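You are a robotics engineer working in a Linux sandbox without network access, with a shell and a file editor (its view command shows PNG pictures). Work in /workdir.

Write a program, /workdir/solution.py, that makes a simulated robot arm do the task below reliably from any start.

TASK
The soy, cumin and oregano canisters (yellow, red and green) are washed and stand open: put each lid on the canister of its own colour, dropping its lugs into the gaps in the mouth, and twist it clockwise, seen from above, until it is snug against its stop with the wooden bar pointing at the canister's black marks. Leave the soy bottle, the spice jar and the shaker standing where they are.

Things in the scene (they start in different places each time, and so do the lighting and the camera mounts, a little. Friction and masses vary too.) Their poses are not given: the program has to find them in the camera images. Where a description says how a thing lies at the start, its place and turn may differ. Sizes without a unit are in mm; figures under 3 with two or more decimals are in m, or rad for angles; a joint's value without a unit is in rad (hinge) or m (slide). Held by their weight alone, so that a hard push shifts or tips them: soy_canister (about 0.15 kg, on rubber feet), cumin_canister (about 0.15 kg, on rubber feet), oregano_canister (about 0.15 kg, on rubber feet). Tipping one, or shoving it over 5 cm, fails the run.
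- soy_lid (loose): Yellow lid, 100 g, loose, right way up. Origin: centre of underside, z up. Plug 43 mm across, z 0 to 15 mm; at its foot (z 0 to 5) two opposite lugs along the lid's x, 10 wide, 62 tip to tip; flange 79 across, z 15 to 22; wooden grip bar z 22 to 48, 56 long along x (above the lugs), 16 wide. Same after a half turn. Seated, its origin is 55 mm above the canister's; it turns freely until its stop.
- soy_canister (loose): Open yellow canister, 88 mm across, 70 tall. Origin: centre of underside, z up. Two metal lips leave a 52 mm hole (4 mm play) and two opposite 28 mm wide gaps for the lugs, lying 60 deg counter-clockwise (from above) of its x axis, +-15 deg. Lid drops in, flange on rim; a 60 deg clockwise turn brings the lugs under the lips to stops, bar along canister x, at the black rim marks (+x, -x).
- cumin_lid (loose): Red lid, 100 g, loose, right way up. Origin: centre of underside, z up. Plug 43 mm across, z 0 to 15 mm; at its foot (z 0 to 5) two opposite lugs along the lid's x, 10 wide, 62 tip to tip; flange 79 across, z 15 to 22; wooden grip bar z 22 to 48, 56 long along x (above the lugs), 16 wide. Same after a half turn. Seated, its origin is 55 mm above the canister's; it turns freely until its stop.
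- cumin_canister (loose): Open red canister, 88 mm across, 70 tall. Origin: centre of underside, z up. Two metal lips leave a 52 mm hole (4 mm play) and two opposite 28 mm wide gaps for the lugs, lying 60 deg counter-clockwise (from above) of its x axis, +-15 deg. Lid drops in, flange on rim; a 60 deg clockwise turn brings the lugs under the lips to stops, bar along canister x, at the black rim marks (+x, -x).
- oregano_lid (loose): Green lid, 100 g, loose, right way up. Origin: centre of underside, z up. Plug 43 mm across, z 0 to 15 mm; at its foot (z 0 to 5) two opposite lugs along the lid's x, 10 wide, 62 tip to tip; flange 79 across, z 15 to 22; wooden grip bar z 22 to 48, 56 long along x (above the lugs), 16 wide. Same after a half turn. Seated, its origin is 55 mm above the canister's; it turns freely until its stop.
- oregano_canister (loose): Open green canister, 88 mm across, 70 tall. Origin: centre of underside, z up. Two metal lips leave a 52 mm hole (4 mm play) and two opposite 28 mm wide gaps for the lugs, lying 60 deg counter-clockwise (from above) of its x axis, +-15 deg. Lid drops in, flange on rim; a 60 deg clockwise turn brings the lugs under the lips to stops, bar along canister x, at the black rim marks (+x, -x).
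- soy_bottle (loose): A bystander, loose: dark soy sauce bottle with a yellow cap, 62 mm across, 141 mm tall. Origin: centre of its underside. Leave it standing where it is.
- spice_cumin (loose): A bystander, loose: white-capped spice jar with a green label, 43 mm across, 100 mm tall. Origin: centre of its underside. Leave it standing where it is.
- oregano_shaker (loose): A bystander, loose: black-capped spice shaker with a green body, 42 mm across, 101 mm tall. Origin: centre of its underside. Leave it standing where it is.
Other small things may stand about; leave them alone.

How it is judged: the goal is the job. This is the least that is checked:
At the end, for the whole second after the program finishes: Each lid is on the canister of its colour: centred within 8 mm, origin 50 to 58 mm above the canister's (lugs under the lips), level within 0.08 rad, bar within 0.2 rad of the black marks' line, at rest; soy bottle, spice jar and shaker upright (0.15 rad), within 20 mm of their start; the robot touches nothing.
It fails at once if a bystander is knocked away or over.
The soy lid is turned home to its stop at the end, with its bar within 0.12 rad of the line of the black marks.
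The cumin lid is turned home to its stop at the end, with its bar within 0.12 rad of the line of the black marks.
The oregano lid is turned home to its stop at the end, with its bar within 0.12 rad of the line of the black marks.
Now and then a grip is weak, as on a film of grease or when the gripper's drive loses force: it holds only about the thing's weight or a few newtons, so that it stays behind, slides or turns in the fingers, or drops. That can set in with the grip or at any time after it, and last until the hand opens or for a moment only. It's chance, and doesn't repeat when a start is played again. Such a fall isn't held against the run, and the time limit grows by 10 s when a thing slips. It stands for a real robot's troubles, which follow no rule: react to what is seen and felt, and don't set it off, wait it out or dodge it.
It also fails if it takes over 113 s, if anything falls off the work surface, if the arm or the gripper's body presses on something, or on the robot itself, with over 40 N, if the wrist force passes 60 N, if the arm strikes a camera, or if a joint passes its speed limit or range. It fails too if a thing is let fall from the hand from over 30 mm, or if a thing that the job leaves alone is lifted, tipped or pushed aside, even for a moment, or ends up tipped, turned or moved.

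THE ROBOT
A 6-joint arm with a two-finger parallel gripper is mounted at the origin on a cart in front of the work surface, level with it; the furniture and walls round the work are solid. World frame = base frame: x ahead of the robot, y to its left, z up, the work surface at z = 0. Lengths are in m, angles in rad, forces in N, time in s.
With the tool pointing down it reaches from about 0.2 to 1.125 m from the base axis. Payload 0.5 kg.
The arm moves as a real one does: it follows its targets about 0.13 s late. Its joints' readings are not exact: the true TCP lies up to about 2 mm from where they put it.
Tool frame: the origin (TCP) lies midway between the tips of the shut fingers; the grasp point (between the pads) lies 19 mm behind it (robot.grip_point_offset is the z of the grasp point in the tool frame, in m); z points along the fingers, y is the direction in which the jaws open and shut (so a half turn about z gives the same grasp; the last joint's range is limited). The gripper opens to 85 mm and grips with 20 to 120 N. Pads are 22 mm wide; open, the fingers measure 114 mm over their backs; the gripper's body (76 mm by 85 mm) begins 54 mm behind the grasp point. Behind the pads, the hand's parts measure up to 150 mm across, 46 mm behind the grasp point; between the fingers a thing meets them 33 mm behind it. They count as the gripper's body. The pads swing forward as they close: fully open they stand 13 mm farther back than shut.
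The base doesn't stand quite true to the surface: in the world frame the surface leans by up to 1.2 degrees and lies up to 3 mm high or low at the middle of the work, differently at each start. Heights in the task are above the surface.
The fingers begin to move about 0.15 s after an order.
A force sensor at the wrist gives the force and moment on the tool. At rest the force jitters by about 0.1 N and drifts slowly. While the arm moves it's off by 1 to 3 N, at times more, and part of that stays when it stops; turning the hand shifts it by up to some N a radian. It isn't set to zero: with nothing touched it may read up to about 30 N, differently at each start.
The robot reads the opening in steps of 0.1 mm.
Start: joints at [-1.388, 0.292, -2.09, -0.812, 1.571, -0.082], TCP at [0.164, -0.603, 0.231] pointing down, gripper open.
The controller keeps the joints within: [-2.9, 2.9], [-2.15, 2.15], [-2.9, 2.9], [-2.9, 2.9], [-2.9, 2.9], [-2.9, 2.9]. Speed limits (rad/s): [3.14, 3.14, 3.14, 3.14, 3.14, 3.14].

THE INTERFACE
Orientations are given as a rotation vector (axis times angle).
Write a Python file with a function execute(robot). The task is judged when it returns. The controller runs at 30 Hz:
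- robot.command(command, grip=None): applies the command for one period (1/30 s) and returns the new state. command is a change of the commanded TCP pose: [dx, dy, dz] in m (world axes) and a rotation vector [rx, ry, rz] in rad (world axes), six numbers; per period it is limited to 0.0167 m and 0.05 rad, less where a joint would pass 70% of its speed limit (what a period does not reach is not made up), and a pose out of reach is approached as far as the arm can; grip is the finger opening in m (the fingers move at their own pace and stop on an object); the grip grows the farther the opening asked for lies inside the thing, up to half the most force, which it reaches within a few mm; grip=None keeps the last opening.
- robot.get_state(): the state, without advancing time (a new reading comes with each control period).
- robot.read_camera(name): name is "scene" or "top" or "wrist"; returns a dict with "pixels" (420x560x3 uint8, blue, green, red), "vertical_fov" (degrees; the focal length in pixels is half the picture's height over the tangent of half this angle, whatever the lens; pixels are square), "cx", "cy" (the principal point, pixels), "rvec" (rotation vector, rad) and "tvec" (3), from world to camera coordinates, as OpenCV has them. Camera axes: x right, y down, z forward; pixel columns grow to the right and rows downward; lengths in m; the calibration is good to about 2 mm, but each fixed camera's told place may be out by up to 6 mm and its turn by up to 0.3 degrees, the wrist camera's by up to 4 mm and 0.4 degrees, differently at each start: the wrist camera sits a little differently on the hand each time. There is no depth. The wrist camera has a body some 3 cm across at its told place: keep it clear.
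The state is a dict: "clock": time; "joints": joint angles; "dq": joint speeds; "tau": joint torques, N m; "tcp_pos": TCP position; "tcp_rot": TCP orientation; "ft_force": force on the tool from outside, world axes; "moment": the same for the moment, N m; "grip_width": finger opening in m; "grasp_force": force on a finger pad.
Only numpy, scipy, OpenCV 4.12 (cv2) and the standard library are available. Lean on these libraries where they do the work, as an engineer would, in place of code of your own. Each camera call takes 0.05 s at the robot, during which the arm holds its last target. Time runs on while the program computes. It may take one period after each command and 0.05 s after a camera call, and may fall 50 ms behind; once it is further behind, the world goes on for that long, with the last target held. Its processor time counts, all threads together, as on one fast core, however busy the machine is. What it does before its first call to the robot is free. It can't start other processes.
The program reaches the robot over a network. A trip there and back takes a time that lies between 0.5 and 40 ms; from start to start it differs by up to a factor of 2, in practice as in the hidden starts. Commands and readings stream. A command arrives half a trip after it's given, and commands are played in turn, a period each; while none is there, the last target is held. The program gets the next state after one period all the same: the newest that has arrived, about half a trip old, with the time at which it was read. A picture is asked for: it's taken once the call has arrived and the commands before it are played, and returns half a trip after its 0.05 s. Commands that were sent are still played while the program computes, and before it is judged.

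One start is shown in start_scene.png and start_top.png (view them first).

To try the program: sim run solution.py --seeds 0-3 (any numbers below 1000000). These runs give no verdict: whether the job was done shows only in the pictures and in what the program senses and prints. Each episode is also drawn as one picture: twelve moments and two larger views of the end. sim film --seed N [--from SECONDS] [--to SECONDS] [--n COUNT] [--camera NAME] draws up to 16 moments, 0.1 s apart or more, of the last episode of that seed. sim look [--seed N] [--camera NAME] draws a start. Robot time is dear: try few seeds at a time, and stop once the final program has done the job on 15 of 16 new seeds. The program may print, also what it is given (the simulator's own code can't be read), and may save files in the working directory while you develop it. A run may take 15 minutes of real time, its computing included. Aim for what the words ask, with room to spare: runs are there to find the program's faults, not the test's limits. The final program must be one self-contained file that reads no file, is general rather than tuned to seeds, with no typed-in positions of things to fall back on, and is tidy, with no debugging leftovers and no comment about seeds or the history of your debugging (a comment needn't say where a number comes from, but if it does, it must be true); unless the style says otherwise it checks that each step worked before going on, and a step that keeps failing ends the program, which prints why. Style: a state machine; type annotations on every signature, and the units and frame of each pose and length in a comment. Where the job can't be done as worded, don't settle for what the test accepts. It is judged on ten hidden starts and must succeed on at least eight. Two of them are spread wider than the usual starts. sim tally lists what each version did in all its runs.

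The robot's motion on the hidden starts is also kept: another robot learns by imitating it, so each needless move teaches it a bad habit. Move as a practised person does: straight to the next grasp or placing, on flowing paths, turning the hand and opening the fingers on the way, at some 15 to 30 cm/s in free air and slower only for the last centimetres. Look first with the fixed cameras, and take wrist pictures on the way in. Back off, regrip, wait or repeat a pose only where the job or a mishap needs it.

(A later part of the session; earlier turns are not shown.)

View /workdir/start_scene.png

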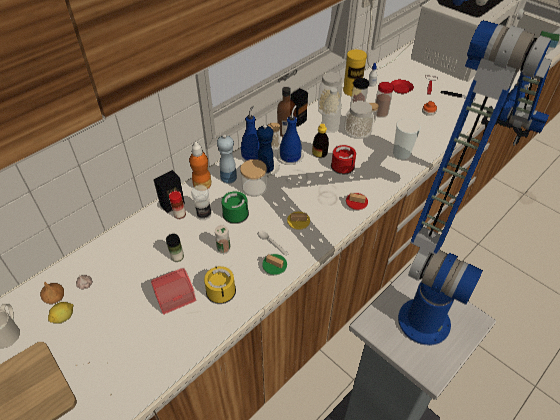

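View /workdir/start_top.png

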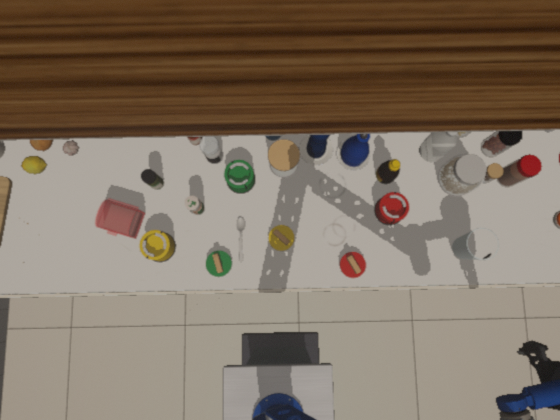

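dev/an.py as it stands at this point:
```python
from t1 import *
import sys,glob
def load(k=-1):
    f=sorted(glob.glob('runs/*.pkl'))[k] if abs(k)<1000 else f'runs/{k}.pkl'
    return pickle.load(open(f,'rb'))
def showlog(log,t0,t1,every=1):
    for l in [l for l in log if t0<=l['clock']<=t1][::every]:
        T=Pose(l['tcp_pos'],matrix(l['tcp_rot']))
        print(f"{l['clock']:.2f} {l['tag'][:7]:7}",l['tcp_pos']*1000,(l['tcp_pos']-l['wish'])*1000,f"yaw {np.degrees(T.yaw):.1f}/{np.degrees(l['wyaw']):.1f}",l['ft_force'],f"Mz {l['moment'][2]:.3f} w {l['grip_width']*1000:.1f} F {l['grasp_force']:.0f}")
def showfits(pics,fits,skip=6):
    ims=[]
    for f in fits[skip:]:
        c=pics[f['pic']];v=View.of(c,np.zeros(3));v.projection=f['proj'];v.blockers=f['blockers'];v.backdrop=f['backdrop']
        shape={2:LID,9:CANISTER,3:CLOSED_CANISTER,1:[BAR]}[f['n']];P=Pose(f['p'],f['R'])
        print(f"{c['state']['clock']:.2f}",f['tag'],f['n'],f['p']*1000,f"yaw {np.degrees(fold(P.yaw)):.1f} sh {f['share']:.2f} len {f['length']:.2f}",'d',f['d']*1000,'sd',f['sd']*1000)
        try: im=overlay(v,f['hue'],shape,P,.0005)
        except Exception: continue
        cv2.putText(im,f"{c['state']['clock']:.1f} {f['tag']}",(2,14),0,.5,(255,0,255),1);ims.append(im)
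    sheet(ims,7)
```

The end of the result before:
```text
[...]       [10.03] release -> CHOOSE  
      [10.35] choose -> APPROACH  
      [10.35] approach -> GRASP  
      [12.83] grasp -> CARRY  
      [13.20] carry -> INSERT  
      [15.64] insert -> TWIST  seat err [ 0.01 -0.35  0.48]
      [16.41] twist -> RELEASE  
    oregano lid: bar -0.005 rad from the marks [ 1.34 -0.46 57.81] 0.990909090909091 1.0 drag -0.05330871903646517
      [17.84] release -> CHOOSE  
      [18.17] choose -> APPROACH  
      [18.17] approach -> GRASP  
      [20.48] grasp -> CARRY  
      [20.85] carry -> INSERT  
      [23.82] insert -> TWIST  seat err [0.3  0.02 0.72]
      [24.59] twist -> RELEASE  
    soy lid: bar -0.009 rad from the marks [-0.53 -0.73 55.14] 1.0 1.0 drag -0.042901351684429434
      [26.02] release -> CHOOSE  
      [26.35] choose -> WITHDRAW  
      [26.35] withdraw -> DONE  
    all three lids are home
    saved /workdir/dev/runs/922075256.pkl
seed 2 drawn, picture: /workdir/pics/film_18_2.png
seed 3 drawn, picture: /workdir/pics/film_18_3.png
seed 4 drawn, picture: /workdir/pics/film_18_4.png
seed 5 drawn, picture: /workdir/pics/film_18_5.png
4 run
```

View /workdir/pics/film_18_3.png

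```bash
cd /workdir/dev; python3 -c "
from an import *
log,pics,fits=load(922077209);showfits(pics,[f for f in fits if f['tag']=='release'],0);showlog(log,18.6,21.5,2);showlog(log,5.2,8.3,3)
log,pics,fits=load(922074958);showlog(log,14.4,17,2)
"
```

View /workdir/dev/o.png

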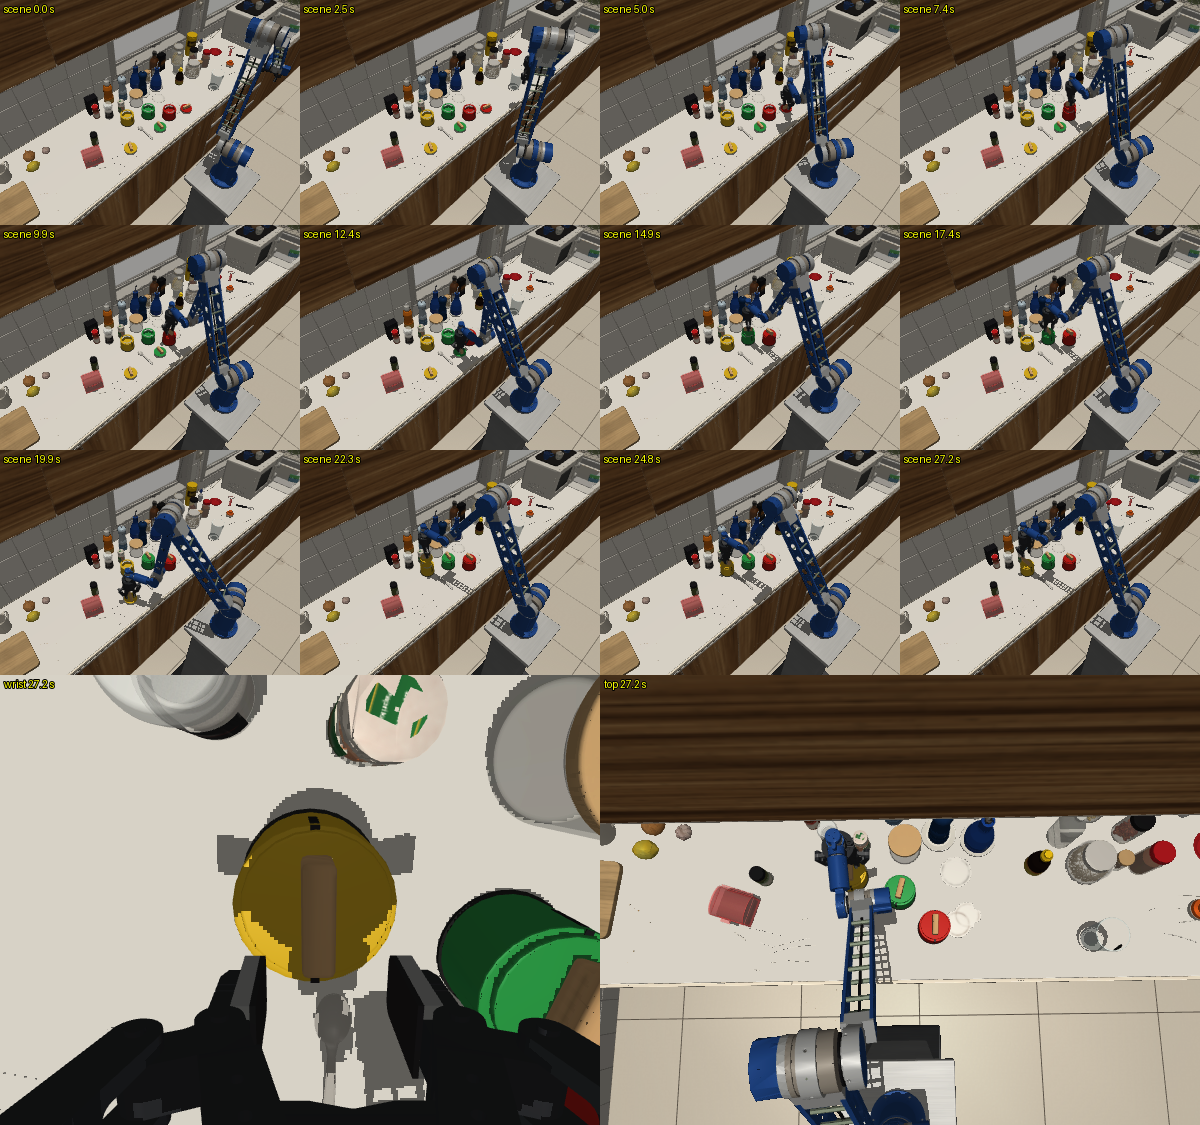

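```text
13.49 release 1 [637.99 191.15  57.29] yaw 3.1 sh 1.00 len 0.13 d [0.34 0.81 2.75 0.92 0.15 4.85] sd [0.8  0.29 2.67 7.78 7.96 9.35]
13.49 release 3 [636.87 190.99   0.19] yaw 3.7 sh 0.99 len 0.17 d [-0.79  0.65  0.65 -0.03  3.38 16.09] sd [ 0.36  0.41  0.95  6.46  6.41 12.3 ]
21.54 release 1 [603.06 -34.88  55.49] yaw -27.6 sh 1.00 len 0.12 d [-0.31  0.31 -1.06 -0.1  -0.04  9.21] sd [0.77 0.41 2.67 7.8  7.94 9.53]
21.54 release 3 [603.43 -33.76   1.95] yaw -29.3 sh 0.98 len 0.17 d [  0.06   1.43   0.4   -0.14   3.78 -21.21] sd [ 0.32  0.36  0.97  6.16  6.12 11.85]
29.45 release 1 [ 655.63 -177.41   55.9 ] yaw -4.6 sh 1.00 len 0.12 d [ 0.14 -0.28 -0.41  0.1  -0.03  3.12] sd [0.81 0.28 2.63 7.78 7.96 9.63]
29.45 release 3 [ 655.   -176.82    1.63] yaw -4.8 sh 0.97 len 0.17 d [-0.49  0.31  0.31 -0.45  2.76 -0.71] sd [ 0.35  0.41  0.97  6.44  6.38 12.97]
18.60 carry   [604.35 -24.27 157.15] [ 0.24  7.39 17.54] yaw 35.9/35.2 [-4.95 -0.68 -2.06] Mz -0.053 w 14.7 F 61
18.72 carry   [604.49 -30.93 143.06] [ 0.19  2.29 11.06] yaw 35.2/35.1 [-4.78 -0.64 -3.29] Mz -0.051 w 14.7 F 61
18.78 carry   [604.58 -32.56 137.23] [ 0.22  1.39 12.04] yaw 35.1/35.1 [-5.15 -0.83 -3.33] Mz -0.044 w 14.7 F 61
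18.85 carry   [604.65 -33.58 131.  ] [ 0.33  0.58 11.73] yaw 35.0/35.1 [-4.4  -0.66 -3.54] Mz -0.044 w 14.7 F 61
18.92 carry   [604.39 -34.06 124.59] [ 0.12  0.08 10.32] yaw 35.0/35.0 [-4.97 -0.63 -2.62] Mz -0.053 w 14.7 F 61
18.98 carry   [604.06 -34.26 118.74] [-0.16 -0.16  8.54] yaw 35.0/35.0 [-4.38 -1.   -2.49] Mz -0.047 w 14.7 F 61
19.05 carry   [603.84 -34.23 113.82] [-0.36 -0.15  6.76] yaw 35.0/35.0 [-4.75 -0.47 -2.96] Mz -0.035 w 14.7 F 61
19.12 insert  [603.74 -34.22 109.9 ] [-0.46 -0.13  5.51] yaw 35.0/35.0 [-5.11 -0.72 -3.66] Mz -0.041 w 14.7 F 61
19.18 insert  [603.77 -34.22 106.83] [-0.43 -0.14  5.1 ] yaw 35.0/35.0 [-4.39 -0.04 -2.88] Mz -0.042 w 14.7 F 61
19.25 insert  [603.87 -34.23 104.18] [-0.33 -0.15  5.12] yaw 35.0/35.0 [-4.99 -0.3  -2.66] Mz -0.035 w 14.7 F 61
19.32 insert  [603.95 -34.24 101.63] [-0.25 -0.16  5.24] yaw 35.0/35.0 [-3.9  -0.81 -2.22] Mz -0.056 w 14.7 F 61
19.38 insert  [603.96 -34.25  99.04] [-0.24 -0.17  5.31] yaw 35.0/35.0 [-4.8  -0.51 -2.11] Mz -0.042 w 14.7 F 61
19.45 insert  [603.95 -34.25  96.39] [-0.25 -0.16  5.33] yaw 35.0/35.0 [-5.4   0.02 -2.72] Mz -0.049 w 14.7 F 61
19.52 insert  [603.93 -34.25  93.7 ] [-0.27 -0.16  5.31] yaw 35.0/35.0 [-4.39 -0.21 -2.38] Mz -0.049 w 14.7 F 61
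19.58 insert  [603.89 -34.24  91.  ] [-0.31 -0.16  4.84] yaw 35.0/35.0 [-4.86 -0.4  -2.37] Mz -0.057 w 14.7 F 61
19.65 insert  [603.81 -34.31  88.44] [-0.4  -0.23  3.8 ] yaw 35.0/35.0 [-4.53 -0.34 -2.71] Mz -0.056 w 14.7 F 61
19.72 insert  [603.72 -34.3   86.32] [-0.49 -0.22  2.72] yaw 35.0/35.0 [-5.14 -0.68 -2.73] Mz -0.054 w 14.7 F 61
19.78 insert  [604.09 -34.33  85.32] [-0.11 -0.25  2.65] yaw 35.0/35.0 [-7.93  0.56  6.72] Mz -0.057 w 14.7 F 62
19.85 twist   [604.53 -34.41  85.37] [ 0.33 -0.32 -0.75] yaw 35.0/34.6 [-7.62 -0.17  6.7 ] Mz -0.050 w 14.7 F 62
19.92 twist   [604.57 -34.43  85.37] [ 0.36 -0.33 -1.55] yaw 34.9/33.5 [-6.99 -0.55  6.9 ] Mz -0.032 w 14.7 F 62
19.98 twist   [604.65 -34.62  85.42] [ 0.43 -0.5  -2.3 ] yaw 34.2/31.7 [-4.95 -1.18  5.35] Mz -0.019 w 14.7 F 62
20.05 twist   [604.57 -34.72  85.38] [ 0.34 -0.58 -2.74] yaw 32.9/29.3 [-3.95 -2.15  6.26] Mz 0.010 w 14.7 F 62
20.12 twist   [604.48 -34.71  85.33] [ 0.24 -0.54 -2.79] yaw 31.0/26.3 [-4.56 -1.39  7.99] Mz 0.039 w 14.7 F 62
20.18 twist   [604.43 -34.7   85.3 ] [ 0.18 -0.49 -2.82] yaw 28.6/23.0 [-4.1  -1.6   9.31] Mz 0.042 w 14.7 F 62
20.25 twist   [604.41 -34.69  85.29] [ 0.15 -0.43 -2.83] yaw 25.6/19.2 [-4.29 -1.17  9.41] Mz 0.066 w 14.7 F 62
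20.32 twist   [604.4  -34.69  85.29] [ 0.14 -0.39 -2.84] yaw 22.2/15.2 [-4.49 -2.25  9.21] Mz 0.058 w 14.7 F 62
20.38 twist   [604.4  -34.69  85.28] [ 0.14 -0.34 -2.84] yaw 18.5/11.0 [-4.05 -1.28  8.82] Mz 0.041 w 14.7 F 62
20.45 twist   [604.4  -34.74  85.29] [ 0.14 -0.34 -2.83] yaw 14.5/6.6 [-4.2  -1.32  9.25] Mz 0.041 w 14.7 F 62
20.52 twist   [604.39 -34.8   85.29] [ 0.13 -0.35 -2.84] yaw 10.3/2.2 [-4.58 -1.37  9.2 ] Mz 0.051 w 14.7 F 62
20.58 twist   [604.39 -34.84  85.29] [ 0.14 -0.34 -2.83] yaw 6.0/-2.2 [-4.68 -2.78  8.49] Mz 0.050 w 14.7 F 62
20.65 twist   [604.38 -34.88  85.28] [ 0.14 -0.34 -2.84] yaw 1.7/-6.5 [-4.98 -1.09  9.04] Mz 0.056 w 14.7 F 62
20.72 twist   [604.38 -34.92  85.29] [ 0.16 -0.33 -2.84] yaw -2.7/-10.6 [-4.99 -2.26  8.75] Mz 0.051 w 14.7 F 62
20.78 twist   [604.38 -34.96  85.29] [ 0.17 -0.33 -2.83] yaw -6.9/-14.5 [-5.11 -1.67  8.53] Mz 0.062 w 14.7 F 62
20.85 twist   [604.37 -35.    85.29] [ 0.19 -0.33 -2.31] yaw -10.9/-18.1 [-5.01 -2.34  8.82] Mz 0.079 w 14.7 F 62
20.92 twist   [604.37 -35.04  85.29] [ 0.2  -0.34 -1.61] yaw -14.7/-21.2 [-5.58 -2.01  8.  ] Mz 0.057 w 14.7 F 62
20.98 twist   [604.37 -35.07  85.3 ] [ 0.22 -0.35 -1.02] yaw -18.1/-23.9 [-4.48 -1.62  8.34] Mz 0.080 w 14.7 F 62
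21.05 twist   [604.36 -35.1   85.29] [ 0.23 -0.35 -0.55] yaw -21.2/-26.0 [-5.07 -1.7   8.01] Mz 0.075 w 14.7 F 62
21.12 twist   [604.34 -35.22  85.3 ] [ 0.21 -0.46 -0.22] yaw -23.6/-27.5 [-5.34 -1.89  8.63] Mz 0.132 w 14.7 F 62
21.18 twist   [604.37 -35.41  85.31] [ 0.25 -0.64 -0.03] yaw -25.6/-28.3 [-5.4  -1.26  7.47] Mz 0.137 w 14.7 F 62
21.25 release [604.41 -35.56  85.34] [ 0.29 -0.79  0.02] yaw -27.0/-28.4 [-5.59 -1.67  7.41] Mz 0.121 w 14.7 F 62
21.32 release [604.42 -35.63  85.35] [ 0.3  -0.87  0.03] yaw -27.7/-28.4 [-5.23 -1.57  6.94] Mz 0.122 w 14.7 F 62
21.38 release [604.35 -35.62  85.26] [ 0.23 -0.85 -0.06] yaw -28.0/-28.4 [-3.91 -1.7   1.23] Mz 0.032 w 16.1 F 3
21.45 release [604.02 -35.54  85.04] [-0.1  -0.77 -0.28] yaw -28.2/-28.4 [-4.3  -0.46 -0.76] Mz -0.009 w 25.5 F 0
5.20 grasp   [437.93 -72.75  32.9 ] [ 0.14 -0.38  1.94] yaw -6.4/-6.4 [-4.69 -0.52 -2.04] Mz -0.010 w 42.0 F 0
5.30 grasp   [437.65 -72.67  31.88] [-0.14 -0.3   0.91] yaw -6.4/-6.4 [-4.63 -0.53 -1.36] Mz -0.020 w 31.2 F 0
5.40 grasp   [437.55 -72.64  31.59] [-0.24 -0.27  0.63] yaw -6.4/-6.4 [-4.69 -0.52 -1.48] Mz -0.023 w 16.2 F 0
5.50 carry   [437.76 -72.7   31.8 ] [-0.03 -0.33 -0.76] yaw -6.4/-6.4 [-4.86 -0.37  0.75] Mz -0.041 w 14.7 F 61
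5.60 carry   [437.58 -72.67  31.8 ] [-0.21 -0.3  -8.67] yaw -6.4/-6.4 [-2.1  -0.76  0.5 ] Mz -0.017 w 14.7 F 61
5.70 carry   [434.81 -71.86  35.36] [ -2.98   0.51 -19.91] yaw -6.4/-6.4 [-4.54 -0.89 -2.82] Mz -0.018 w 15.6 F 20
5.80 carry   [433.79 -71.55  47.93] [ -4.     0.82 -28.98] yaw -6.4/-6.4 [-3.98 -0.54 -1.24] Mz -0.027 w 15.9 F 2
5.90 carry   [431.39 -70.86  66.85] [ -6.45   1.45 -37.23] yaw -6.4/-6.4 [-5.98 -1.19 -2.31] Mz -0.013 w 7.1 F 0
6.00 find_li [432.32 -71.1   89.34] [ -5.52   1.2  -14.73] yaw -6.4/-6.4 [-5.03 -1.57 -0.27] Mz -0.015 w 0.0 F 0
6.10 find_li [433.39 -71.42  99.  ] [-4.44  0.88 -5.07] yaw -6.4/-6.4 [-4.88 -0.33 -1.11] Mz -0.034 w 6.0 F 0
6.20 find_li [433.99 -71.6  100.94] [-3.85  0.7  -3.13] yaw -6.4/-6.4 [-4.59 -0.35 -1.56] Mz -0.012 w 20.8 F 0
6.30 find_li [435.04 -71.9  101.72] [-2.8   0.41 -2.35] yaw -6.4/-6.4 [-4.98 -0.85 -1.34] Mz -0.011 w 35.8 F 0
6.40 find_li [435.94 -72.16 102.48] [-1.9   0.15 -1.59] yaw -6.4/-6.4 [-4.68 -1.24 -1.24] Mz -0.016 w 42.0 F 0
6.50 find_li [436.55 -72.34 103.19] [-1.28 -0.03 -0.88] yaw -6.4/-6.4 [-4.96 -0.56 -1.66] Mz -0.030 w 42.0 F 0
6.87 approac [437.31 -72.55 104.5 ] [-0.53 -0.25 -1.11] yaw -6.4/-6.4 [-4.55 -0.89 -1.55] Mz -0.017 w 42.0 F 0
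6.97 approac [437.03 -72.48 105.85] [ 0.09 -0.36 -6.13] yaw -6.4/-6.4 [-3.97 -1.   -2.04] Mz -0.018 w 42.0 F 0
7.07 approac [437.12 -72.49 110.02] [ 2.58 -0.85  5.85] yaw -6.4/-6.4 [-5.27 -1.03 -0.44] Mz -0.036 w 42.0 F 0
7.17 approac [439.22 -73.08 109.68] [ 5.22 -1.56 20.23] yaw -6.4/-6.3 [-4.58 -0.71 -0.33] Mz -0.006 w 42.0 F 0
7.27 approac [439.73 -73.25  99.44] [ 5.96 -1.77 24.38] yaw -6.3/-6.2 [-4.6  -0.05 -0.5 ] Mz -0.024 w 42.0 F 0
7.37 approac [439.15 -73.09  85.25] [ 5.49 -1.63 22.52] yaw -6.2/-6.2 [-4.44 -0.85 -1.84] Mz -0.026 w 42.0 F 0
7.47 approac [438.87 -73.    72.13] [ 5.25 -1.56 19.66] yaw -6.2/-6.2 [-4.54 -0.03 -1.49] Mz -0.013 w 42.0 F 0
7.57 approac [438.78 -72.98  61.06] [ 5.17 -1.53 16.81] yaw -6.1/-6.2 [-4.87 -0.9  -0.99] Mz -0.030 w 42.0 F 0
7.67 approac [438.76 -72.97  52.14] [ 5.15 -1.53 14.03] yaw -6.1/-6.2 [-4.22  0.22 -1.61] Mz -0.026 w 42.0 F 0
7.77 approac [437.58 -72.63  44.34] [ 3.97 -1.19 10.31] yaw -6.1/-6.2 [-4.11 -1.22 -1.22] Mz -0.020 w 42.0 F 0
7.87 approac [435.77 -72.11  38.07] [ 2.16 -0.67  6.06] yaw -6.1/-6.2 [-3.69 -0.07 -1.16] Mz -0.035 w 42.0 F 0
7.97 grasp   [434.48 -71.74  34.33] [ 0.87 -0.3   2.33] yaw -6.1/-6.2 [-4.65  0.09 -1.91] Mz -0.018 w 42.0 F 0
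8.07 grasp   [433.86 -71.56  33.01] [ 0.25 -0.12  1.01] yaw -6.1/-6.2 [-4.66 -0.53 -1.97] Mz -0.040 w 36.1 F 0
8.17 grasp   [433.63 -71.42  32.67] [0.02 0.03 0.67] yaw -6.1/-6.2 [-4.6  -0.53 -1.81] Mz -0.006 w 21.3 F 0
8.27 carry   [433.76 -71.45  32.84] [ 0.15 -0.01  0.04] yaw -6.1/-6.2 [-4.96  0.09  1.83] Mz -0.025 w 14.7 F 61
14.40 carry   [618.2  -14.17 116.27] [-0.87  1.23 10.3 ] yaw 47.9/47.9 [ 1.75 -0.31 -1.02] Mz -0.024 w 14.7 F 60
14.47 carry   [619.38 -14.91 111.29] [0.29 0.52 8.94] yaw 47.9/47.9 [ 1.86  0.44 -0.83] Mz -0.013 w 14.7 F 60
14.53 insert  [620.31 -15.46 107.12] [ 1.22 -0.04  7.57] yaw 47.9/47.9 [ 1.48  0.35 -1.06] Mz -0.014 w 14.7 F 60
14.60 insert  [621.07 -15.84 103.81] [ 1.98 -0.42  6.93] yaw 47.9/47.9 [ 1.44 -0.43 -1.15] Mz -0.008 w 14.7 F 60
14.67 insert  [621.38 -16.05 100.99] [ 2.3  -0.62  5.77] yaw 47.9/47.9 [ 1.97 -0.17 -1.33] Mz -0.010 w 14.7 F 60
14.73 insert  [620.72 -16.06  98.27] [ 1.64 -0.64  3.79] yaw 47.9/47.9 [ 1.34  0.4  -0.75] Mz -0.010 w 14.7 F 60
14.80 insert  [620.   -16.01  96.31] [ 0.91 -0.58  3.69] yaw 47.9/47.9 [ 1.63 -0.55 -1.25] Mz -0.010 w 14.7 F 60
14.87 insert  [619.71 -15.97  94.79] [ 0.62 -0.54  4.84] yaw 47.9/47.9 [ 1.42 -0.4  -0.79] Mz -0.002 w 14.7 F 60
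14.93 insert  [619.55 -15.94  92.8 ] [ 0.47 -0.51  5.51] yaw 47.9/47.9 [ 1.31 -0.35 -0.74] Mz 0.006 w 14.7 F 60
15.00 insert  [619.32 -15.91  90.25] [ 0.24 -0.49  5.63] yaw 47.9/47.9 [ 1.57 -0.12 -1.35] Mz -0.006 w 14.7 F 60
15.07 insert  [619.09 -15.89  87.47] [ 0.   -0.46  5.51] yaw 47.9/47.9 [ 1.31 -0.86 -1.17] Mz -0.015 w 14.7 F 60
15.13 insert  [618.91 -15.87  84.65] [-0.17 -0.44  4.84] yaw 47.9/47.9 [ 1.85  0.22 -0.67] Mz 0.010 w 14.7 F 60
15.20 insert  [618.75 -15.85  82.04] [-0.33 -0.42  3.69] yaw 47.9/47.9 [ 1.88 -0.09 -0.55] Mz -0.025 w 14.7 F 60
15.27 insert  [618.63 -15.83  79.94] [-0.45 -0.41  2.61] yaw 47.9/47.9 [ 1.24 -0.15 -0.64] Mz -0.017 w 14.7 F 61
15.33 twist   [619.57 -15.94  79.66] [ 0.49 -0.51 -0.46] yaw 47.9/47.8 [-1.06  0.56  8.15] Mz -0.001 w 14.7 F 62
15.40 twist   [619.7  -15.97  79.67] [ 0.61 -0.54 -1.25] yaw 47.9/47.0 [0.39 0.15 6.05] Mz -0.012 w 14.7 F 61
15.47 twist   [619.73 -15.94  79.68] [ 0.65 -0.5  -2.04] yaw 47.5/45.5 [1.71 0.41 4.49] Mz 0.017 w 14.7 F 61
15.53 twist   [619.7  -15.91  79.67] [ 0.63 -0.46 -2.86] yaw 46.5/43.4 [3.37 0.43 5.93] Mz 0.055 w 14.7 F 61
15.60 twist   [619.59 -15.9   79.61] [ 0.52 -0.45 -2.92] yaw 44.9/40.7 [2.68 1.2  7.62] Mz 0.074 w 14.7 F 62
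15.67 twist   [619.52 -15.91  79.57] [ 0.46 -0.44 -2.95] yaw 42.7/37.6 [ 3.44  1.38 10.13] Mz 0.074 w 14.7 F 62
15.73 twist   [619.48 -15.91  79.55] [ 0.42 -0.42 -2.97] yaw 40.0/34.0 [ 3.07  0.09 10.29] Mz 0.062 w 14.7 F 62
15.80 twist   [619.45 -15.92  79.53] [ 0.4  -0.41 -2.99] yaw 36.8/30.1 [ 2.31  0.26 10.26] Mz 0.094 w 14.7 F 62
15.87 twist   [619.43 -15.92  79.52] [ 0.39 -0.4  -3.  ] yaw 33.2/26.0 [ 1.56 -0.16 10.38] Mz 0.113 w 14.7 F 62
15.93 twist   [619.42 -15.91  79.53] [ 0.41 -0.38 -3.  ] yaw 29.4/21.7 [ 1.74 -0.35 11.31] Mz 0.106 w 14.7 F 62
16.00 twist   [619.42 -15.91  79.52] [ 0.42 -0.36 -3.  ] yaw 25.3/17.3 [ 2.23 -0.18 10.66] Mz 0.126 w 14.7 F 62
16.07 twist   [619.42 -15.89  79.52] [ 0.44 -0.33 -3.  ] yaw 21.0/12.9 [ 0.12 -0.11  9.64] Mz 0.109 w 14.7 F 62
16.13 twist   [619.42 -15.89  79.52] [ 0.46 -0.31 -3.  ] yaw 16.7/8.5 [ 1.21 -0.1  10.83] Mz 0.132 w 14.7 F 62
16.20 twist   [619.43 -15.87  79.53] [ 0.48 -0.28 -3.  ] yaw 12.3/4.3 [ 1.75  0.43 11.45] Mz 0.122 w 14.7 F 62
16.27 twist   [619.42 -15.86  79.52] [ 0.49 -0.27 -3.  ] yaw 8.0/0.3 [ 1.71  0.5  12.44] Mz 0.120 w 14.7 F 62
16.33 twist   [619.42 -15.86  79.52] [ 0.5  -0.25 -2.86] yaw 3.9/-3.5 [ 1.72 -0.25 11.84] Mz 0.107 w 14.7 F 62
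16.40 twist   [619.42 -15.85  79.53] [ 0.52 -0.24 -2.11] yaw -0.1/-6.8 [-0.08 -0.27 12.51] Mz 0.111 w 14.7 F 62
16.47 twist   [619.41 -15.84  79.54] [ 0.53 -0.23 -1.46] yaw -3.7/-9.8 [ 0.43  0.08 12.36] Mz 0.119 w 14.7 F 62
16.53 twist   [619.42 -15.84  79.55] [ 0.55 -0.22 -0.92] yaw -6.9/-12.2 [ 0.51  0.2  12.81] Mz 0.129 w 14.7 F 62
16.60 twist   [619.44 -15.84  79.56] [ 0.58 -0.22 -0.5 ] yaw -9.7/-14.0 [ 0.12  0.95 13.2 ] Mz 0.105 w 14.7 F 63
16.67 twist   [619.45 -15.8   79.56] [ 0.59 -0.18 -0.25] yaw -11.9/-15.1 [ 0.16  0.06 13.87] Mz 0.208 w 14.7 F 63
16.73 twist   [619.42 -15.76  79.56] [ 0.56 -0.15 -0.16] yaw -13.5/-15.5 [-0.79  0.45 13.88] Mz 0.242 w 14.7 F 63
16.80 release [619.42 -15.72  79.56] [ 0.57 -0.11 -0.16] yaw -14.5/-15.5 [-1.25  1.   13.32] Mz 0.247 w 14.7 F 63
16.87 release [619.43 -15.69  79.56] [ 0.58 -0.08 -0.16] yaw -15.0/-15.5 [-1.57  1.29 13.29] Mz 0.252 w 14.7 F 63
16.93 release [618.66 -15.79  78.88] [-0.2  -0.17 -0.84] yaw -15.3/-15.5 [ 0.41  0.23 -1.18] Mz 0.017 w 20.7 F 0
17.00 release [618.53 -15.83  78.86] [-0.32 -0.21 -0.86] yaw -15.4/-15.5 [ 1.06  0.21 -0.45] Mz 0.005 w 30.5 F 0
```

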